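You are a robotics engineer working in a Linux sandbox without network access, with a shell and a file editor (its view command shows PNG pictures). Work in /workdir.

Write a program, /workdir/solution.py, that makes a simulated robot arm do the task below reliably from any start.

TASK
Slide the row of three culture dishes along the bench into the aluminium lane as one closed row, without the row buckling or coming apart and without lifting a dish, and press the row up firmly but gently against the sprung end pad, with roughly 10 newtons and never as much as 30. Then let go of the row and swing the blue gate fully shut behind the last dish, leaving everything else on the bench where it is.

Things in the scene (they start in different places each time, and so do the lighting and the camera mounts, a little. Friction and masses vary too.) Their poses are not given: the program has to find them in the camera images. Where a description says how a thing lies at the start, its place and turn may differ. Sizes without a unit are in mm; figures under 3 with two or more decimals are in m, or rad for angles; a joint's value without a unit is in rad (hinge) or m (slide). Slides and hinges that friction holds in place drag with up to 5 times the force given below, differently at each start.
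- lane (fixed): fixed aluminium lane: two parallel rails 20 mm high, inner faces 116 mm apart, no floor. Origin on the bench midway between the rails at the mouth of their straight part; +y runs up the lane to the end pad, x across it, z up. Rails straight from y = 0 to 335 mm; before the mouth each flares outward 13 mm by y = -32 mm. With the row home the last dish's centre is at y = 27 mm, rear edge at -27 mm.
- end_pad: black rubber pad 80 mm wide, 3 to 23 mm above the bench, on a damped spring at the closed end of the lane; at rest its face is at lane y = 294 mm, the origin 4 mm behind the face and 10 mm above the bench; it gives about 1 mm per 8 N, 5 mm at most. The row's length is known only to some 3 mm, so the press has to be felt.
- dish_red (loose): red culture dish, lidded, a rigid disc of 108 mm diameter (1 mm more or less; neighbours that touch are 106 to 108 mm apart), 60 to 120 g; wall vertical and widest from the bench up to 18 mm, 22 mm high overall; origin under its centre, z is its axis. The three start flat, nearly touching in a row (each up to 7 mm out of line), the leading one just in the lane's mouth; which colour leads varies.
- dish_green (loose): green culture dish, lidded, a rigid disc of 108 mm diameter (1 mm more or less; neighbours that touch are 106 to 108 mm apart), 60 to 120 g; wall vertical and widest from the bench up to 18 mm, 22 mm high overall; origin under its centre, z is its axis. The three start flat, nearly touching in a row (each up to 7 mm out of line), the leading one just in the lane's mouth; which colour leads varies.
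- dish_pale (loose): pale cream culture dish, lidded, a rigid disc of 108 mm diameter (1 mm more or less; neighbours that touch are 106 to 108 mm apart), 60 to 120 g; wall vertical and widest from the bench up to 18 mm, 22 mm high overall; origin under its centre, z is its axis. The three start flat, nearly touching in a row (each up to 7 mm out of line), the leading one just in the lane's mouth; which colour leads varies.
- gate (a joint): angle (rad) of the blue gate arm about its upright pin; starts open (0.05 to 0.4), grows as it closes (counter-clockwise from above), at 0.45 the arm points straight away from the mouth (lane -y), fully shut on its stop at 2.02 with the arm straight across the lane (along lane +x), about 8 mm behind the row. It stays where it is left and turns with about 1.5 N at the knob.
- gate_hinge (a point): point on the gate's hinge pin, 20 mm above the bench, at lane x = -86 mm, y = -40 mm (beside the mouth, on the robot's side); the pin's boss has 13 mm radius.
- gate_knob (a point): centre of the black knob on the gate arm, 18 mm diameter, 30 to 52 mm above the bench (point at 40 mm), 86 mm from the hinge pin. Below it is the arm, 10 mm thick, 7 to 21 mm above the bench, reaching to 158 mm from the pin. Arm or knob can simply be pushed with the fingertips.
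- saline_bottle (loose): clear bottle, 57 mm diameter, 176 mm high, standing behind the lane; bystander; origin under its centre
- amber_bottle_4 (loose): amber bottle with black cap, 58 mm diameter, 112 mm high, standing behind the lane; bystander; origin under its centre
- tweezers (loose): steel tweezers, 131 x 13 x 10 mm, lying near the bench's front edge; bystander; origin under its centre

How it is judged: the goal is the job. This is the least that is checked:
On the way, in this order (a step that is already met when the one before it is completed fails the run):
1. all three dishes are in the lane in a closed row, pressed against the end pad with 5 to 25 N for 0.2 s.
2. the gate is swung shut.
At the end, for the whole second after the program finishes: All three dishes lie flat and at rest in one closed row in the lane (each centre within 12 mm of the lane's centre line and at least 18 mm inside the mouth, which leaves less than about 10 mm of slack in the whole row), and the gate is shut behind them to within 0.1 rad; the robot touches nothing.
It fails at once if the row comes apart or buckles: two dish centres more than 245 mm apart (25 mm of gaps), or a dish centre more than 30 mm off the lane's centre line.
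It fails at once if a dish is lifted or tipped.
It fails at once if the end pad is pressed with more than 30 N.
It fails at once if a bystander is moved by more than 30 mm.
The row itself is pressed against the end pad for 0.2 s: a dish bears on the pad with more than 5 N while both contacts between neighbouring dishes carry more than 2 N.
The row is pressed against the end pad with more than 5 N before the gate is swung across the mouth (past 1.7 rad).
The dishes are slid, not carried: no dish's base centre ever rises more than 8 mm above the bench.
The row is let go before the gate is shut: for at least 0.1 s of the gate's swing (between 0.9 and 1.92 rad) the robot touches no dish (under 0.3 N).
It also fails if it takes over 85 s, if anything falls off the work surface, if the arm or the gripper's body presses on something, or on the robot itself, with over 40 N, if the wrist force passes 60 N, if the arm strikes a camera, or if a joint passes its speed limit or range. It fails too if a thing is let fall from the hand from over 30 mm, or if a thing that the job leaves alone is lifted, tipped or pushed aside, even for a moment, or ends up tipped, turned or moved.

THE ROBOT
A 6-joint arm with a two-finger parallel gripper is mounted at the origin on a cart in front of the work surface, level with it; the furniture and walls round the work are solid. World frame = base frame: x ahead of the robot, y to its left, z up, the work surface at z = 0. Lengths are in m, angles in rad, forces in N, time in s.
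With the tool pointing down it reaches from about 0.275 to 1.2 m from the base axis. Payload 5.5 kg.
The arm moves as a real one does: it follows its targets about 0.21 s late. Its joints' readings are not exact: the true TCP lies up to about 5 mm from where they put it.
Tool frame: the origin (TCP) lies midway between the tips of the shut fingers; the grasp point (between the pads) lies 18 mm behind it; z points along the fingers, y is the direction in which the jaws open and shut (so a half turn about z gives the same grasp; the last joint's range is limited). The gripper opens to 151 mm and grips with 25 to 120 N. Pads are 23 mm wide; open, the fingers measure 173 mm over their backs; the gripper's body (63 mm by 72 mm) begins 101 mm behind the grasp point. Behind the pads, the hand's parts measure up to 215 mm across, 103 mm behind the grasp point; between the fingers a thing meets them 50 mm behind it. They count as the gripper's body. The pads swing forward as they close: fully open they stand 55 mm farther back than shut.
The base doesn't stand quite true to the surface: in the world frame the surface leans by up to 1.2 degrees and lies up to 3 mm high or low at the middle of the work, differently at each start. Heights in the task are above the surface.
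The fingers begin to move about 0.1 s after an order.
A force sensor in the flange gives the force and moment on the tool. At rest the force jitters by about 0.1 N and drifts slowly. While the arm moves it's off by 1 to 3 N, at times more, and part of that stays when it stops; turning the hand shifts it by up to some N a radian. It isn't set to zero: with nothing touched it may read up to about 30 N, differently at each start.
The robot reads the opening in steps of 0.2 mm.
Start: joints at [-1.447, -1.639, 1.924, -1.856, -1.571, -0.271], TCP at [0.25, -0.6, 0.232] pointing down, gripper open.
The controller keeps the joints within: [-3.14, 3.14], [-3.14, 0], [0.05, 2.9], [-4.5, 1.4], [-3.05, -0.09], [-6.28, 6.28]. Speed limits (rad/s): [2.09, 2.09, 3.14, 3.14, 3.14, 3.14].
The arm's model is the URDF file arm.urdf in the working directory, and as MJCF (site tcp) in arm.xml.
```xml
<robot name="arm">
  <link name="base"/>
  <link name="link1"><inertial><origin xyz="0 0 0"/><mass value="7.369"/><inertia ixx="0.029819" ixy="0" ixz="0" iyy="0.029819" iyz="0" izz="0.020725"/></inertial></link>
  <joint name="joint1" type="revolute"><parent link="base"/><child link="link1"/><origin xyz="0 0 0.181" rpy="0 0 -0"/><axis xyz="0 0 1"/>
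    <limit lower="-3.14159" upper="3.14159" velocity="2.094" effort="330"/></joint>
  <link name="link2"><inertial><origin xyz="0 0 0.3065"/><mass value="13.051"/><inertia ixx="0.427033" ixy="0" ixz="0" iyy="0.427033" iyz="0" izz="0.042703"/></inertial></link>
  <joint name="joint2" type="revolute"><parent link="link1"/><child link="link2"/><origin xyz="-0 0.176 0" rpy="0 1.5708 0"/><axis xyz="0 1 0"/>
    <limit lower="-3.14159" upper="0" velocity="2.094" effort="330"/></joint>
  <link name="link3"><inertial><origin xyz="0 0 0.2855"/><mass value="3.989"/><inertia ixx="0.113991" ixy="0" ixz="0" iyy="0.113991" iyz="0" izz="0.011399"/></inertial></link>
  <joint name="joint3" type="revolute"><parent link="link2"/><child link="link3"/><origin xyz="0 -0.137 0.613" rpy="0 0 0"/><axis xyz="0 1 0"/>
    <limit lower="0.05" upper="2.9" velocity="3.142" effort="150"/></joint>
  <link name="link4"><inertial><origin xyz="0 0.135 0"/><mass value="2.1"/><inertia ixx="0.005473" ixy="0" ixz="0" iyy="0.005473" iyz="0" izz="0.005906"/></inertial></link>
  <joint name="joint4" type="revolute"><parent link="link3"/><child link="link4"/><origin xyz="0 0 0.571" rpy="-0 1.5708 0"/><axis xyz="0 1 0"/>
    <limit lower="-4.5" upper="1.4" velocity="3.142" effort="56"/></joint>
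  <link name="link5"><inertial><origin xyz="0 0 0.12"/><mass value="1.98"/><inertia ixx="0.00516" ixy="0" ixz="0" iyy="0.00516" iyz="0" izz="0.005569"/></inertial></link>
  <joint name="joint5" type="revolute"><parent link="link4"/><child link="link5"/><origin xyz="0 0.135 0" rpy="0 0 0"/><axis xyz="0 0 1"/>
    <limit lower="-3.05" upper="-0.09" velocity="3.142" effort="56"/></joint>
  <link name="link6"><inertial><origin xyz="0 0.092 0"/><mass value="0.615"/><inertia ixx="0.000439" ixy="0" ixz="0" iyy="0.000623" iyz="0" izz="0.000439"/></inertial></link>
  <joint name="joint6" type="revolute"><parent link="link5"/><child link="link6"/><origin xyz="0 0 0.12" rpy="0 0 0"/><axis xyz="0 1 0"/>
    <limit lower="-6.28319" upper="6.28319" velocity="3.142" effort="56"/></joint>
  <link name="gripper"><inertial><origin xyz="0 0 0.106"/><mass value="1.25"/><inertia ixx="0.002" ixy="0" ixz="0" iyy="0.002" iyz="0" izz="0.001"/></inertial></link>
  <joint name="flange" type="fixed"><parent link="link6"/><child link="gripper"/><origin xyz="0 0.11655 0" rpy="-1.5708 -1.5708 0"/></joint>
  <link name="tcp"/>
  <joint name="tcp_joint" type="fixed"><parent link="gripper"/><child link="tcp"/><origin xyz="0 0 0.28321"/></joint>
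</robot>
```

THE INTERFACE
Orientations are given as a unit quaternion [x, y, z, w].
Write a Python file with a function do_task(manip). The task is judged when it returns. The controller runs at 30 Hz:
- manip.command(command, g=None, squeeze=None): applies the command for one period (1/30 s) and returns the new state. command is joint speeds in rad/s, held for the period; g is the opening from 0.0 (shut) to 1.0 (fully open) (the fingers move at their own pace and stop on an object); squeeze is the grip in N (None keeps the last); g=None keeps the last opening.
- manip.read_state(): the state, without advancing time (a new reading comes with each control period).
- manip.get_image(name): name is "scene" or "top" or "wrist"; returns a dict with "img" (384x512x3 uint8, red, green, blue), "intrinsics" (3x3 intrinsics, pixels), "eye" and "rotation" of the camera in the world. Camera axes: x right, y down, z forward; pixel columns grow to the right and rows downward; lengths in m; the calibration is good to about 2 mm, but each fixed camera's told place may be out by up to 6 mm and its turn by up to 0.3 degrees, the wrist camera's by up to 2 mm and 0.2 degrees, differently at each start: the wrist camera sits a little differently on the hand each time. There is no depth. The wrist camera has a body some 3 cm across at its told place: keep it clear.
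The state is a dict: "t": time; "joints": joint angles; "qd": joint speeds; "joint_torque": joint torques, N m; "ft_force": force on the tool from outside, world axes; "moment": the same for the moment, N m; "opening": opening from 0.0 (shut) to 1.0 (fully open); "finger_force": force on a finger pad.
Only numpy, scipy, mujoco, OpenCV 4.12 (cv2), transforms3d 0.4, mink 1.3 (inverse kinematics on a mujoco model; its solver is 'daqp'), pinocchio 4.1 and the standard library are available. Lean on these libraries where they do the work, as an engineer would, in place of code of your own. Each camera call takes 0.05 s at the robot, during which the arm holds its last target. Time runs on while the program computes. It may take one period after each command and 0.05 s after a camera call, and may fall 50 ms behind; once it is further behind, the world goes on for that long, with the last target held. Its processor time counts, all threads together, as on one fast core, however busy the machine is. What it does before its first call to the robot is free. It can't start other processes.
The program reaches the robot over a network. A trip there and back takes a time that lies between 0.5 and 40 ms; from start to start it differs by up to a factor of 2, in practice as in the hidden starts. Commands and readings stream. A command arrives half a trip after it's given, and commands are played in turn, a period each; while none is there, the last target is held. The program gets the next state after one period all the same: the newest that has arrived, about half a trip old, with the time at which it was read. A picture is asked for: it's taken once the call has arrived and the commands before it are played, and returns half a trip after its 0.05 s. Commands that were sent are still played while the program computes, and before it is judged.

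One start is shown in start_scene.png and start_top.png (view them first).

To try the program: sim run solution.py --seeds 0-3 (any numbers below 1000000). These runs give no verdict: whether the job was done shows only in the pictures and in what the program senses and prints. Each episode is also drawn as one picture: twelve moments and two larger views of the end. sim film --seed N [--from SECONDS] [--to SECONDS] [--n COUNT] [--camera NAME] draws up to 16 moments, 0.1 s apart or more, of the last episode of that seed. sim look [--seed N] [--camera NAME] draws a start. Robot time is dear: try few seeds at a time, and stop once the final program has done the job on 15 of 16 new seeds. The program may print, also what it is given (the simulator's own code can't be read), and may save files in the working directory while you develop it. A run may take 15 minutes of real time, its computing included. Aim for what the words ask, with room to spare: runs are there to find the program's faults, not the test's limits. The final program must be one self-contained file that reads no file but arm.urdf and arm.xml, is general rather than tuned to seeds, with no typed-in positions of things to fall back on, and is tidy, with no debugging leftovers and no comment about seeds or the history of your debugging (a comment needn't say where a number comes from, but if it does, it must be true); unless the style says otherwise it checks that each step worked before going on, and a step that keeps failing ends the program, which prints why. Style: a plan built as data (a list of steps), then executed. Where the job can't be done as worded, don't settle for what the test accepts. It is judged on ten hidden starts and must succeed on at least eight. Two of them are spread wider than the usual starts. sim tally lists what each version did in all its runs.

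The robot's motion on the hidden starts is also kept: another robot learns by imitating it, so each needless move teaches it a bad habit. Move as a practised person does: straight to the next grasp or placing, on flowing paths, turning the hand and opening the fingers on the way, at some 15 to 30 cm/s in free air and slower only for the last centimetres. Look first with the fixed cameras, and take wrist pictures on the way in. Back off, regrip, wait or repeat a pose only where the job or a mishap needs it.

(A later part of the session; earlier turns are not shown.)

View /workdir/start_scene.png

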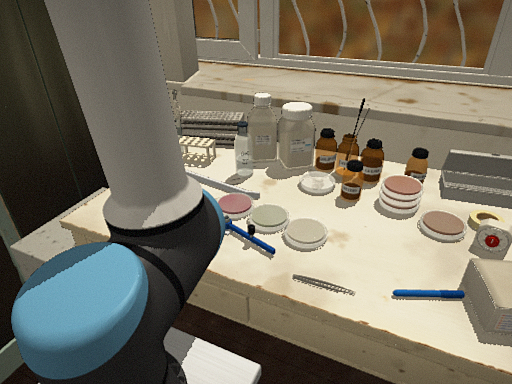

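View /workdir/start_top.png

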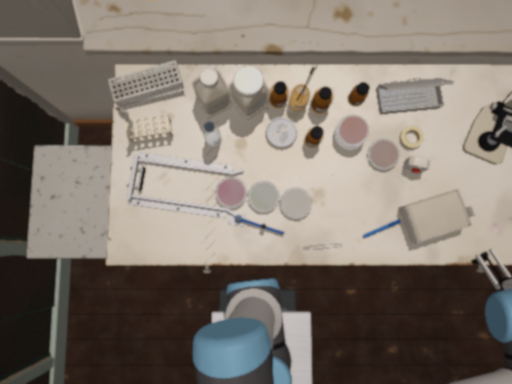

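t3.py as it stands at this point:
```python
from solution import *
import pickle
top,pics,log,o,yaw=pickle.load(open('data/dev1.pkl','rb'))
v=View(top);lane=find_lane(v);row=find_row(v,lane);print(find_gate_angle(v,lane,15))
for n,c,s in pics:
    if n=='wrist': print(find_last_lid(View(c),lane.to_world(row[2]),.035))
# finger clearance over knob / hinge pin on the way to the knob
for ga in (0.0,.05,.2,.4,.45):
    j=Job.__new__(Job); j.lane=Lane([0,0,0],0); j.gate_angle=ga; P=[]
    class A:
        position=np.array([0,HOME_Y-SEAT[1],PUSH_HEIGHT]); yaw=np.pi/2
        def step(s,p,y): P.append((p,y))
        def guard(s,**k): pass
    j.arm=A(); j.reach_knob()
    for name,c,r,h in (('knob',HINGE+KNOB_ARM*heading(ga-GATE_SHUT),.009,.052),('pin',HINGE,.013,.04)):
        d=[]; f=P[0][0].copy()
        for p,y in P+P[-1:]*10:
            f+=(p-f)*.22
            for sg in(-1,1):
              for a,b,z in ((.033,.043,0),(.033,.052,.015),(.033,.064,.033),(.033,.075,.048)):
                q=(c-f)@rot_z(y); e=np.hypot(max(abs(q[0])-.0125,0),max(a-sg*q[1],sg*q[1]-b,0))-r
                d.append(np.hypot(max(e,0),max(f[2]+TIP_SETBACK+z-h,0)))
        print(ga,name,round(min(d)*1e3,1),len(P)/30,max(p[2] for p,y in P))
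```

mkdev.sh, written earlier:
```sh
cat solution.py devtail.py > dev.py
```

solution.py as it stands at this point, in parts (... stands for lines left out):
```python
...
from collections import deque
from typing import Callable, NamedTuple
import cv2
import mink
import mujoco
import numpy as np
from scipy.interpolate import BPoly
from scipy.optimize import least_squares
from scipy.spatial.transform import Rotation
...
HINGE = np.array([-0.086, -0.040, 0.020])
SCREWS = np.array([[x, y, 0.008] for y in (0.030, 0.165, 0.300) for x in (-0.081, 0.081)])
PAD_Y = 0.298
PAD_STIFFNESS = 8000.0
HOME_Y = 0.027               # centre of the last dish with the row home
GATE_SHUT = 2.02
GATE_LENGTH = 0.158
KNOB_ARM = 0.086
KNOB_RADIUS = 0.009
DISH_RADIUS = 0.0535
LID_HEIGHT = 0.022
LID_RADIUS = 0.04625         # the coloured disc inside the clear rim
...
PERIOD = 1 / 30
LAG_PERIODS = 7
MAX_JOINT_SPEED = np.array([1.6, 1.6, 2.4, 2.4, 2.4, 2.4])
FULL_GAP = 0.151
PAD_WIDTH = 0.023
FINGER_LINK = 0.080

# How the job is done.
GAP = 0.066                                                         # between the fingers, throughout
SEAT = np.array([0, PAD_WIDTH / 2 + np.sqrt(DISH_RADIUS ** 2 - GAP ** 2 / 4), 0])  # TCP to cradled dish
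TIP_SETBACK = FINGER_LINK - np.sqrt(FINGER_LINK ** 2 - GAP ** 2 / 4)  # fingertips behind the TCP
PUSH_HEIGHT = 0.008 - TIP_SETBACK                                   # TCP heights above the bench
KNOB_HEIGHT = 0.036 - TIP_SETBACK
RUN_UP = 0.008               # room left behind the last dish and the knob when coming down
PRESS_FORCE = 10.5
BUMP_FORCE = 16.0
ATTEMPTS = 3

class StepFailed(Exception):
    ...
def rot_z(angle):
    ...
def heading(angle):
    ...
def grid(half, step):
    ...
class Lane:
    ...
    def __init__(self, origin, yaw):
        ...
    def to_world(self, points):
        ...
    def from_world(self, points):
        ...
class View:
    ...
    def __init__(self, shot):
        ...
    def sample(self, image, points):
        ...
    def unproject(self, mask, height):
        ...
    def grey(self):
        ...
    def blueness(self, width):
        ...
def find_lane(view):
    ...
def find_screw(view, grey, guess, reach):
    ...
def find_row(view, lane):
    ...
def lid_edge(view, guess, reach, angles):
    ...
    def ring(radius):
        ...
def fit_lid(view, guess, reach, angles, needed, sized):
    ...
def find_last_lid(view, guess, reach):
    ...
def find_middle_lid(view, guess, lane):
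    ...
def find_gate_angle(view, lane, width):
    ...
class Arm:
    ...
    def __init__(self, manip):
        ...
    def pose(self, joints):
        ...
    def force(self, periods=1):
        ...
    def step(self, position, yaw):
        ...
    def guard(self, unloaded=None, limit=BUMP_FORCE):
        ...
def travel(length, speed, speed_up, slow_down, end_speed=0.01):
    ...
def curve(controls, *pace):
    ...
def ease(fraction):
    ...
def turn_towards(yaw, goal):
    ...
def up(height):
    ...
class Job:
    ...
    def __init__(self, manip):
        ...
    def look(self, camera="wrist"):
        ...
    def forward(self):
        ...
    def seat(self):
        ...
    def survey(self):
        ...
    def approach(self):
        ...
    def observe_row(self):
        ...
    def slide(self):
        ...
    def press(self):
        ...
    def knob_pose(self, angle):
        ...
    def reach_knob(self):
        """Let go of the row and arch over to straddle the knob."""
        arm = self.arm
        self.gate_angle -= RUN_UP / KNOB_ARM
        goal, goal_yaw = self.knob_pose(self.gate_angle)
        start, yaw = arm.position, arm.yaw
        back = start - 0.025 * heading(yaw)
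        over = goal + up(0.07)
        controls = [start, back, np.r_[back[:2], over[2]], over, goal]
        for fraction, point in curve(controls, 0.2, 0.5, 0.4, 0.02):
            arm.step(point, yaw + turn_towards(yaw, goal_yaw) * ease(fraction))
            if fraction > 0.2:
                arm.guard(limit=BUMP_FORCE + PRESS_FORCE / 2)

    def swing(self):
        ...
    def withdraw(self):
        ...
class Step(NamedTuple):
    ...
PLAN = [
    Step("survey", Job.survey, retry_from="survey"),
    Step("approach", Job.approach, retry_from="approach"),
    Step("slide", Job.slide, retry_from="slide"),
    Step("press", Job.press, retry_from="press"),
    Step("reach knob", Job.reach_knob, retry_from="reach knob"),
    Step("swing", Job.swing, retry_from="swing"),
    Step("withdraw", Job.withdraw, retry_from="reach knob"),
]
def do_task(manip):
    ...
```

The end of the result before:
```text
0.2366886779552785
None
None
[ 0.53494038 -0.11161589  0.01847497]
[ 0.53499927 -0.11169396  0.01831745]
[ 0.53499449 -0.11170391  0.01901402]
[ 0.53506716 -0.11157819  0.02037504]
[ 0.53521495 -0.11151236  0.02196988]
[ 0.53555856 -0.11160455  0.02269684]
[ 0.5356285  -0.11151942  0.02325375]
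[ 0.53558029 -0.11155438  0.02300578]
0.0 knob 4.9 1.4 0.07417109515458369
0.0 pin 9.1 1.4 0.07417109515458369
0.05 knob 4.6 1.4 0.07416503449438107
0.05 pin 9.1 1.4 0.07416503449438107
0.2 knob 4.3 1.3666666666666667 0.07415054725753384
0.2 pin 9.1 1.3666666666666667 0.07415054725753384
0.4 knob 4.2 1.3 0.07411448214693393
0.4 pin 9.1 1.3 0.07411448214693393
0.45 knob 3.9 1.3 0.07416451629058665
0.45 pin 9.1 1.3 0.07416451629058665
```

```bash
cd /workdir; sed -i 's/over = goal + up(0.07)/over = goal + up(0.06)/; s/np.r_\[back\[:2\], over\[2\]\], over, goal\]/np.r_[back[:2], over[2]], over, over, goal]/; s/PUSH_HEIGHT = 0.008/PUSH_HEIGHT = 0.009/' solution.py; python t3.py | tail -10; sh mkdev.sh; sim run dev.py --seeds 2-3
```

```text
0.0 knob 6.3 1.4333333333333333 0.07716928836006526
0.0 pin 9.2 1.4333333333333333 0.07716928836006526
0.05 knob 6.4 1.4333333333333333 0.07720068806352283
0.05 pin 9.2 1.4333333333333333 0.07720068806352283
0.2 knob 6.2 1.4 0.07713430148638727
0.2 pin 9.2 1.4 0.07713430148638727
0.4 knob 5.8 1.3333333333333333 0.07717494147502535
0.4 pin 9.2 1.3333333333333333 0.07717494147502535
0.45 knob 5.9 1.3333333333333333 0.07723302023404442
0.45 pin 9.2 1.3333333333333333 0.07723302023404442
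seed 2: ran (17.19 s)
  peaks (forces smoothed over 0.04 s; joint_speed as a share of its limit): {'wrist_N': 10.97, 'joint_speed': 0.52}
  printed:
    The row is pressed home and the gate is shut.
    90528
    survey t=0.00 o [570.4, 75.6, 0.0] gate 0.292 tcp [-234.7, -710.0, 232.0] mid [-6.1, -96.8] last [-12.8, -207.7] yaw -0.124
    approach t=3.00 o [571.6, 83.0, -5.5] gate 0.292 tcp [-12.8, -269.3, 1.8]
        obs True last [-9.1, -197.4] mid [-4.9, -90.5] seat [-0.8, -1.1, 1.5] o [571.6, 83.0, -3.9] False
        obs True last [-5.8, -168.1] mid [-2.3, -61.1] seat [-0.8, -1.1, 1.0] o [571.6, 83.0, -3.4] False
        obs True last [-0.7, -104.6] mid [-0.2, 2.6] seat [-0.7, -1.2, 0.9] o [571.6, 83.0, -2.5] False
        obs True last [0.2, -47.0] mid [-1.8, 60.2] seat [-0.7, -1.2, 0.9] o [571.6, 83.0, -1.7] False
        obs True last [1.2, 3.6] mid [-3.3, 110.7] seat [-0.6, -1.1, 0.9] o [569.6, 74.0, -1.1] True
    slide t=7.06 o [569.6, 74.0, -1.1] gate 0.292 tcp [1.3, -31.4, 1.8]
        obs True last [1.6, 29.9] mid [-3.5, 136.5] seat [-0.3, -1.7, 0.5] o [569.1, 72.0, -0.5] True
    press t=10.62 o [570.0, 73.1, -0.5] gate 0.292 tcp [0.8, -22.3, 1.2]
    reach knob t=12.07 o [570.0, 73.1, -0.5] gate 0.199 tcp [-84.0, -129.3, 28.9]
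    swing t=15.21 o [570.0, 73.1, -0.5] gate 0.199 tcp [-0.6, -14.1, 28.9]
    withdraw t=15.84 o [570.0, 73.1, -0.5] gate 2.020 tcp [-0.6, -26.1, 98.9]
seed 3: ran (17.62 s)
  peaks (forces smoothed over 0.04 s; joint_speed as a share of its limit): {'wrist_N': 10.2, 'joint_speed': 0.51}
  printed:
    The row is pressed home and the gate is shut.
    97591
    survey t=0.00 o [572.2, 101.2, 0.0] gate 0.272 tcp [-341.3, -692.2, 232.0] mid [-4.6, -100.8] last [-7.6, -209.4] yaw 0.027
    approach t=3.13 o [575.9, 106.4, -4.2] gate 0.272 tcp [-7.6, -271.0, 1.8]
        obs True last [-6.1, -197.8] mid [-2.5, -90.5] seat [-0.6, 0.2, 1.1] o [575.9, 106.4, -3.0] False
        obs True last [-3.5, -168.4] mid [-1.9, -61.1] seat [-0.6, 0.2, 0.8] o [575.9, 106.4, -2.6] False
        obs True last [-0.6, -102.9] mid [-0.6, 4.5] seat [-0.6, 0.2, 0.7] o [575.9, 106.4, -1.9] False
        obs True last [0.1, -45.3] mid [-0.4, 62.1] seat [-0.6, 0.2, 0.6] o [575.9, 106.4, -1.4] False
        obs True last [-1.1, -5.9] mid [-1.8, 101.4] seat [-0.6, 0.2, 0.5] o [577.0, 108.0, -1.1] True
    slide t=7.53 o [577.0, 108.0, -1.1] gate 0.272 tcp [0.3, -32.8, 1.9]
        obs True last [0.3, 28.5] mid [-1.1, 135.3] seat [-0.5, -0.3, 0.4] o [576.8, 108.2, -0.6] True
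    press t=11.22 o [577.4, 108.0, -0.6] gate 0.272 tcp [-0.1, -23.6, 1.3]
    reach knob t=12.68 o [577.4, 108.0, -0.6] gate 0.179 tcp [-85.8, -129.3, 28.9]
    swing t=15.64 o [577.4, 108.0, -0.6] gate 0.179 tcp [-0.4, -14.7, 28.9]
    withdraw t=16.27 o [577.4, 108.0, -0.6] gate 2.009 tcp [-0.4, -26.7, 98.9]
seed 2 drawn, picture: /workdir/pics/film_26_2.png
seed 3 drawn, picture: /workdir/pics/film_26_3.png
2 run
```

View /workdir/pics/film_26_2.png

```bash
cd /workdir; cat > show.py <<'E'
from solution import *
import pickle,sys
np.set_printoptions(precision=1,suppress=True,linewidth=200)
L=pickle.load(open(f'data/r_{sys.argv[1]}.pkl','rb')); S=np.array(L['steps']); lane=Lane(L['o'],L['yaw'])
class M:
    def read_state(s): return dict(joints=S[0,5:11],ft_force=0)
a=Arm(M())
for i in list(range(L['approach']-6,L['slide']-15,6))+list(range(L['slide']-15,L['press']+12,3))+list(range(L['reach knob'],L['swing']-24,5))+list(range(L['swing']-24,L['swing']+10)):
    s=S[i]; print(i,'%.2f'%s[0],lane.from_world(s[1:4])*1e3,lane.from_world(a.pose(s[5:11])[0])*1e3,(s[11:14]-S[L['approach'],11:14])@rot_z(lane.yaw),round(s[14]*151,1))
P=[p[1]['img'][...,::-1] for p in L['pics'][2:]]; P+=[P[0]*0]*3
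cv2.imwrite('m.png',np.vstack([np.hstack(P[i:i+3]) for i in range(0,len(P)-3,3)]))
E
python show.py 90528
```

View /workdir/m.png

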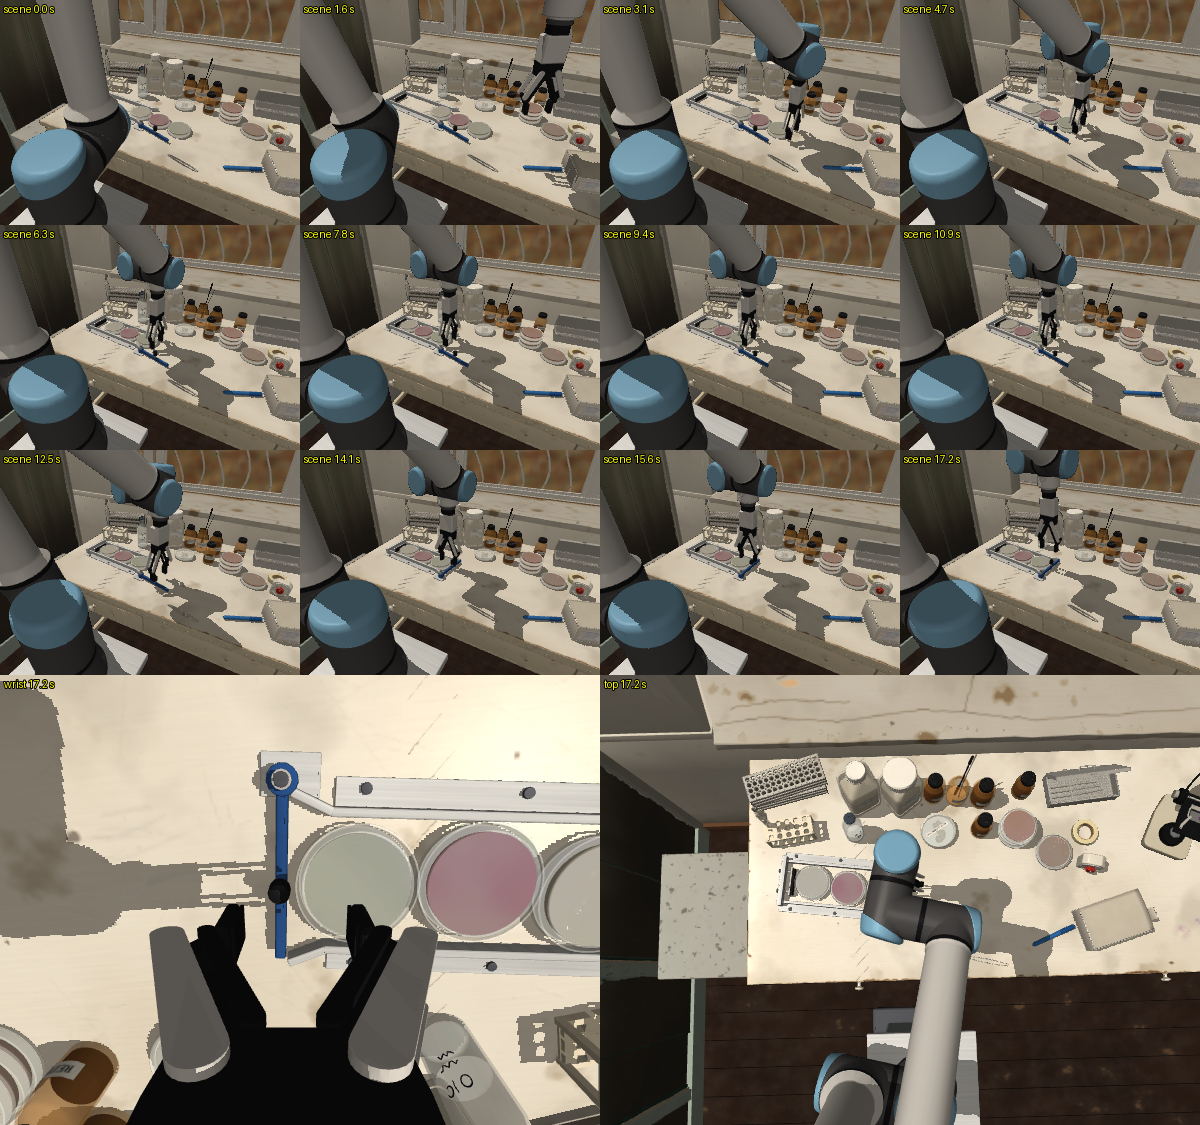

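```text
78 2.83 [ -12.5 -259.4    3.9] [ -13.2 -261.    23.6] [-1.8  1.3 -1.2] 66.1
84 3.03 [ -12.5 -258.6   -3.1] [ -12.7 -259.6    5.9] [0. 0. 0.] 66.1
90 3.23 [ -12.  -252.6   -3.1] [ -12.6 -257.5   -1.4] [-0.  -0.6  0.3] 66.1
96 3.43 [  -9.4 -246.6   -3.1] [ -11.5 -252.5   -2.8] [0.  0.5 0.1] 66.1
102 3.63 [  -7.2 -236.4   -3.1] [  -9.4 -246.1   -3. ] [-0.3 -0.4  0.9] 66.1
108 3.88 [  -5.8 -224.4   -2.7] [  -7.  -233.9   -3. ] [-0.7  0.3  1.4] 66.1
114 4.08 [  -4.8 -212.4   -2. ] [  -5.8 -224.    -2.6] [ 0.4 -0.7 -0.1] 66.1
120 4.28 [  -3.7 -200.4   -1.7] [  -4.8 -212.5   -2.1] [0.7 0.7 0.1] 66.1
126 4.53 [  -1.7 -188.4   -1.3] [  -3.4 -199.3   -1.7] [-1.5  0.2  0.7] 66.1
132 4.73 [  -0.4 -176.4   -1.1] [  -1.7 -188.4   -1.4] [0.9 0.2 0.5] 66.1
138 4.93 [   0.1 -164.4   -1.1] [  -0.6 -176.6   -1.2] [-0.9 -0.2 -0.5] 66.1
144 5.13 [   0.3 -152.4   -1. ] [   0.1 -164.6   -1.1] [-0.6 -0.8 -0.3] 66.1
150 5.33 [   0.4 -135.7   -1. ] [   0.4 -152.    -1. ] [-0.6 -0.4 -0.1] 66.1
156 5.58 [   0.9 -115.7   -0.6] [   0.6 -132.8   -0.9] [-2.   0.5  1.4] 66.1
162 5.78 [  1.1 -95.7  -0.3] [   1.1 -115.5   -0.6] [-0.5  0.2  1.7] 66.1
168 5.98 [  1.1 -75.7  -0.2] [  1.3 -96.   -0.3] [-0.3 -0.3  0.2] 66.1
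174 6.23 [  1.1 -55.7   0.2] [  1.3 -73.3  -0.1] [ 0.3 -0.7  0.8] 66.1
180 6.43 [  1.1 -40.8   0.5] [  1.3 -56.3   0.3] [-0.2  0.   0.3] 66.1
183 6.53 [  1.1 -35.8   0.6] [  1.3 -48.6   0.4] [ 1.2 -0.4  0.4] 66.1
186 6.69 [  1.  -34.1   0.8] [  1.2 -39.9   0.5] [-0.1  0.1 -0.7] 66.1
189 6.79 [  0.9 -32.7   1. ] [  1.1 -36.8   0.7] [ 0.7  0.5 -0.5] 66.1
192 6.89 [  0.9 -31.7   1.1] [  1.  -34.7   0.8] [0.6 0.4 0.4] 66.1
195 6.99 [  0.8 -30.9   1.2] [  0.9 -33.2   0.9] [-0.3 -0.   0.2] 66.1
198 7.09 [  0.8 -30.6   1.2] [  0.9 -32.    1. ] [-0.5 -0.2 -0.4] 66.1
201 7.19 [  0.8 -30.5   1.2] [  0.8 -31.3   1.1] [-0.4  0.1  0.1] 66.1
204 7.29 [  0.8 -30.    1.2] [  0.8 -30.8   1.1] [-1.2 -0.2  0.1] 66.1
207 7.39 [  0.8 -29.6   1.2] [  0.8 -30.4   1.2] [-1.2  0.4 -0.2] 66.1
210 7.49 [  0.8 -29.3   1.2] [  0.8 -30.    1.2] [-1.   0.5 -0.1] 66.1
213 7.59 [  0.8 -28.9   1.2] [  0.8 -29.7   1.2] [-1.   0.3  0.1] 66.1
216 7.69 [  0.8 -28.6   1.2] [  0.8 -29.3   1.2] [-1.2 -0.  -0.3] 66.1
219 7.79 [  0.8 -28.3   1.2] [  0.8 -29.    1.2] [-1.   0.4 -0.6] 66.1
222 7.89 [  0.8 -27.9   1.2] [  0.8 -28.6   1.2] [-0.7 -0.3 -0.9] 66.1
225 7.99 [  0.8 -27.5   1.2] [  0.8 -28.3   1.2] [-0.9 -0.1 -0.6] 66.1
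228 8.09 [  0.8 -27.2   1.2] [  0.8 -27.9   1.2] [-0.7  0.3  0.1] 66.1
231 8.19 [  0.8 -26.8   1.2] [  0.8 -27.6   1.2] [-0.2  0.2 -0.6] 66.1
234 8.29 [  0.8 -26.5   1.2] [  0.8 -27.3   1.2] [-0.7  0.3 -0.5] 66.1
237 8.39 [  0.8 -26.2   1.2] [  0.8 -26.9   1.2] [-0.3  0.  -0.6] 66.1
240 8.49 [  0.8 -25.8   1.2] [  0.8 -26.6   1.2] [ 0.2 -0.3 -0.6] 66.1
243 8.59 [  0.8 -25.5   1.2] [  0.8 -26.2   1.2] [-0.  -0.7 -1.1] 66.1
246 8.69 [  0.8 -25.2   1.2] [  0.8 -25.9   1.2] [-0.5 -1.3 -0.7] 66.1
249 8.79 [  0.8 -24.9   1.2] [  0.8 -25.6   1.2] [ 0.1 -1.7 -0.4] 66.1
252 8.89 [  0.8 -24.6   1.2] [  0.8 -25.4   1.2] [ 0.1 -1.9 -0.5] 66.1
255 8.99 [  0.8 -24.4   1.2] [  0.8 -25.1   1.2] [ 0.2 -2.4 -0.5] 66.1
258 9.09 [  0.8 -24.1   1.2] [  0.9 -24.9   1.2] [ 0.5 -3.3 -0.6] 66.1
261 9.19 [  0.8 -23.9   1.2] [  0.9 -24.7   1.2] [ 0.8 -3.7 -0.7] 66.1
264 9.29 [  0.8 -23.7   1.2] [  0.9 -24.5   1.3] [ 0.9 -4.4 -1. ] 66.1
267 9.39 [  0.8 -23.5   1.2] [  1.  -24.4   1.3] [ 1.1 -4.7 -0.6] 66.1
270 9.49 [  0.8 -23.4   1.2] [  1.  -24.2   1.3] [ 0.8 -5.3 -0.7] 66.1
273 9.59 [  0.8 -23.2   1.2] [  1.  -24.1   1.3] [ 0.7 -5.9 -0.6] 66.1
276 9.69 [  0.8 -23.1   1.2] [  1.  -23.9   1.3] [ 1.  -6.1 -0.5] 66.1
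279 9.79 [  0.8 -23.    1.2] [  1.1 -23.8   1.3] [ 1.1 -6.4 -0.1] 66.1
282 9.89 [  0.8 -22.9   1.2] [  1.1 -23.7   1.3] [ 1.  -6.6 -0.7] 66.1
285 9.99 [  0.8 -22.8   1.2] [  1.1 -23.6   1.4] [ 1.2 -7.  -0.6] 66.1
288 10.09 [  0.8 -22.7   1.2] [  1.1 -23.5   1.4] [ 1.4 -7.5 -0.5] 66.1
291 10.19 [  0.8 -22.6   1.2] [  1.1 -23.5   1.4] [ 1.4 -7.7 -0.7] 66.1
294 10.29 [  0.8 -22.5   1.2] [  1.2 -23.4   1.4] [ 1.5 -8.  -1.2] 66.1
297 10.39 [  0.8 -22.5   1.2] [  1.2 -23.3   1.4] [ 1.6 -7.9 -0.7] 66.1
300 10.49 [  0.8 -22.4   1.2] [  1.2 -23.3   1.4] [ 1.4 -8.7 -1.1] 66.1
303 10.59 [  0.8 -22.3   1.2] [  1.2 -23.2   1.4] [ 1.7 -8.7 -0.7] 66.1
306 10.74 [  0.8 -24.    1.3] [  1.2 -23.2   1.4] [ 1.6 -8.2 -1.1] 66.1
309 10.84 [  0.6 -29.8   4.5] [  1.1 -23.8   1.5] [ 1.  -5.8 -1.1] 66.1
312 10.94 [ -0.9 -37.   13.5] [  0.6 -26.3   2.8] [-0.1  0.2 -1.3] 66.1
315 11.04 [ -5.2 -45.7  27. ] [ -0.3 -31.2   7.5] [-0.   1.3 -0.9] 66.1
347 12.11 [ -83.8 -129.3   28.9] [ -82.5 -128.1   39.8] [-0.5  1.2 -1.3] 66.1
352 12.28 [ -79.2 -129.    28.9] [ -83.2 -128.9   31.6] [0.2 0.1 0.1] 66.1
357 12.44 [ -68.9 -127.6   28.9] [ -79.2 -128.9   29.5] [0.3 0.8 0.2] 66.1
362 12.61 [ -53.4 -123.1   28.9] [ -70.5 -127.4   28.9] [-6.3  0.4  4.9] 66.1
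367 12.78 [ -34.6 -113.    28.9] [ -56.4 -123.3   28.9] [-6.3  2.8  5.8] 66.1
372 12.94 [-18.  -97.9  28.9] [ -39.  -114.4   28.9] [-7.6  0.8  5.4] 66.1
377 13.11 [ -5.7 -79.1  28.9] [ -22.7 -100.6   28.8] [-6.9 -0.7  4.2] 66.1
382 13.28 [  1.2 -59.1  28.9] [ -9.9 -83.   28.7] [-7.3 -0.3  3.4] 66.1
387 13.44 [  3.3 -42.3  28.9] [ -1.8 -64.   28.7] [-7.4 -3.4  2.4] 66.1
392 13.61 [  2.7 -29.8  28.9] [  1.5 -47.   28.6] [-6.6 -6.8  2.3] 66.1
397 13.78 [  1.4 -22.   28.9] [  1.9 -33.8  28.6] [-5.  -5.9  2.1] 66.1
402 13.94 [  0.8 -19.   28.9] [  1.2 -25.   28.6] [-4.8 -6.1  1.1] 66.1
407 14.11 [  0.7 -18.5  28.9] [  0.6 -20.8  28.6] [-3.6 -6.6  1.2] 66.1
412 14.28 [  0.5 -17.8  28.9] [  0.3 -19.3  28.6] [-4.3 -6.9  0.2] 66.1
417 14.44 [  0.3 -17.1  28.9] [  0.1 -18.4  28.6] [-4.1 -6.8  1.3] 66.1
418 14.47 [  0.3 -17.   28.9] [  0.  -18.2  28.6] [-4.1 -7.   0.9] 66.1
419 14.51 [  0.2 -16.9  28.9] [  0.  -18.1  28.6] [-4.2 -6.9  0.8] 66.1
420 14.54 [  0.2 -16.7  28.9] [ -0.  -17.9  28.6] [-4.8 -7.   0.8] 66.1
421 14.57 [  0.2 -16.6  28.9] [ -0.1 -17.8  28.6] [-4.5 -6.5  1.4] 66.1
422 14.61 [  0.1 -16.5  28.9] [ -0.1 -17.7  28.6] [-4.  -6.3  1.5] 66.1
423 14.64 [  0.1 -16.3  28.9] [ -0.1 -17.5  28.6] [-4.2 -6.1  1.4] 66.1
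424 14.68 [  0.1 -16.2  28.9] [ -0.2 -17.4  28.6] [-4.1 -6.4  1.1] 66.1
425 14.71 [  0.  -16.1  28.9] [ -0.2 -17.3  28.6] [-3.9 -6.5  1. ] 66.1
426 14.74 [ -0.  -15.9  28.9] [ -0.2 -17.1  28.6] [-4.1 -6.6  1.3] 66.1
427 14.78 [ -0.1 -15.8  28.9] [ -0.3 -17.   28.6] [-4.5 -6.5  1.3] 66.1
428 14.81 [ -0.1 -15.7  28.9] [ -0.3 -16.9  28.6] [-4.6 -6.8  0.8] 66.1
429 14.84 [ -0.1 -15.5  28.9] [ -0.4 -16.7  28.6] [-4.6 -7.2  0.8] 66.1
430 14.88 [ -0.2 -15.4  28.9] [ -0.4 -16.6  28.6] [-4.5 -7.   1.1] 66.1
431 14.91 [ -0.2 -15.3  28.9] [ -0.4 -16.5  28.6] [-4.7 -6.9  1.3] 66.1
432 14.94 [ -0.2 -15.1  28.9] [ -0.5 -16.3  28.6] [-4.5 -7.2  1.1] 66.1
433 14.97 [ -0.3 -15.   28.9] [ -0.5 -16.2  28.6] [-4.7 -7.2  1.4] 66.1
434 15.01 [ -0.3 -14.9  28.9] [ -0.5 -16.1  28.7] [-4.3 -6.7  1.2] 66.1
435 15.04 [ -0.4 -14.7  28.9] [ -0.6 -15.9  28.7] [-4.5 -6.9  1.2] 66.1
436 15.07 [ -0.4 -14.6  28.9] [ -0.6 -15.8  28.7] [-4.5 -6.5  1. ] 66.1
437 15.11 [ -0.4 -14.5  28.9] [ -0.6 -15.7  28.7] [-5.4 -7.2  1.1] 66.1
438 15.14 [ -0.5 -14.3  28.9] [ -0.7 -15.6  28.7] [-5.  -8.6  1.6] 66.1
439 15.18 [ -0.5 -14.2  28.9] [ -0.7 -15.5  28.7] [-5.8 -9.5  1.1] 66.1
440 15.21 [ -0.6 -14.1  28.9] [ -0.8 -15.5  28.6] [ -5.4 -10.5   1.3] 66.1
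441 15.24 [ -0.6 -14.7  28.9] [ -0.8 -15.4  28.6] [ -5.8 -11.8   1.7] 66.1
442 15.28 [ -0.6 -16.   29.4] [ -0.9 -15.4  28.6] [ -5.8 -12.6   1.3] 66.1
443 15.31 [ -0.6 -17.5  30.6] [ -0.9 -15.5  28.7] [ -5.1 -11.6   1.1] 66.1
444 15.34 [ -0.6 -19.1  32.8] [ -1.  -15.6  28.7] [-4.2 -9.4 -0.7] 66.1
445 15.38 [ -0.6 -20.4  35.8] [ -1.1 -15.8  28.9] [-2.1 -5.1 -4. ] 66.1
446 15.41 [ -0.6 -21.6  39.6] [ -1.  -16.1  29.4] [-0.1 -1.4  0. ] 66.1
447 15.44 [ -0.6 -22.7  44.2] [ -0.9 -16.7  30.5] [-0.3 -1.4  0.1] 66.1
448 15.47 [ -0.6 -23.6  49.4] [ -0.8 -17.5  32. ] [-1.5 -2.2  0.9] 66.1
449 15.51 [ -0.6 -24.3  55.4] [ -0.8 -18.5  34. ] [-1.7 -1.  -0.4] 66.1
450 15.54 [ -0.6 -24.9  62. ] [ -0.8 -19.4  36.6] [-1.4 -2.3 -1.2] 66.1
```

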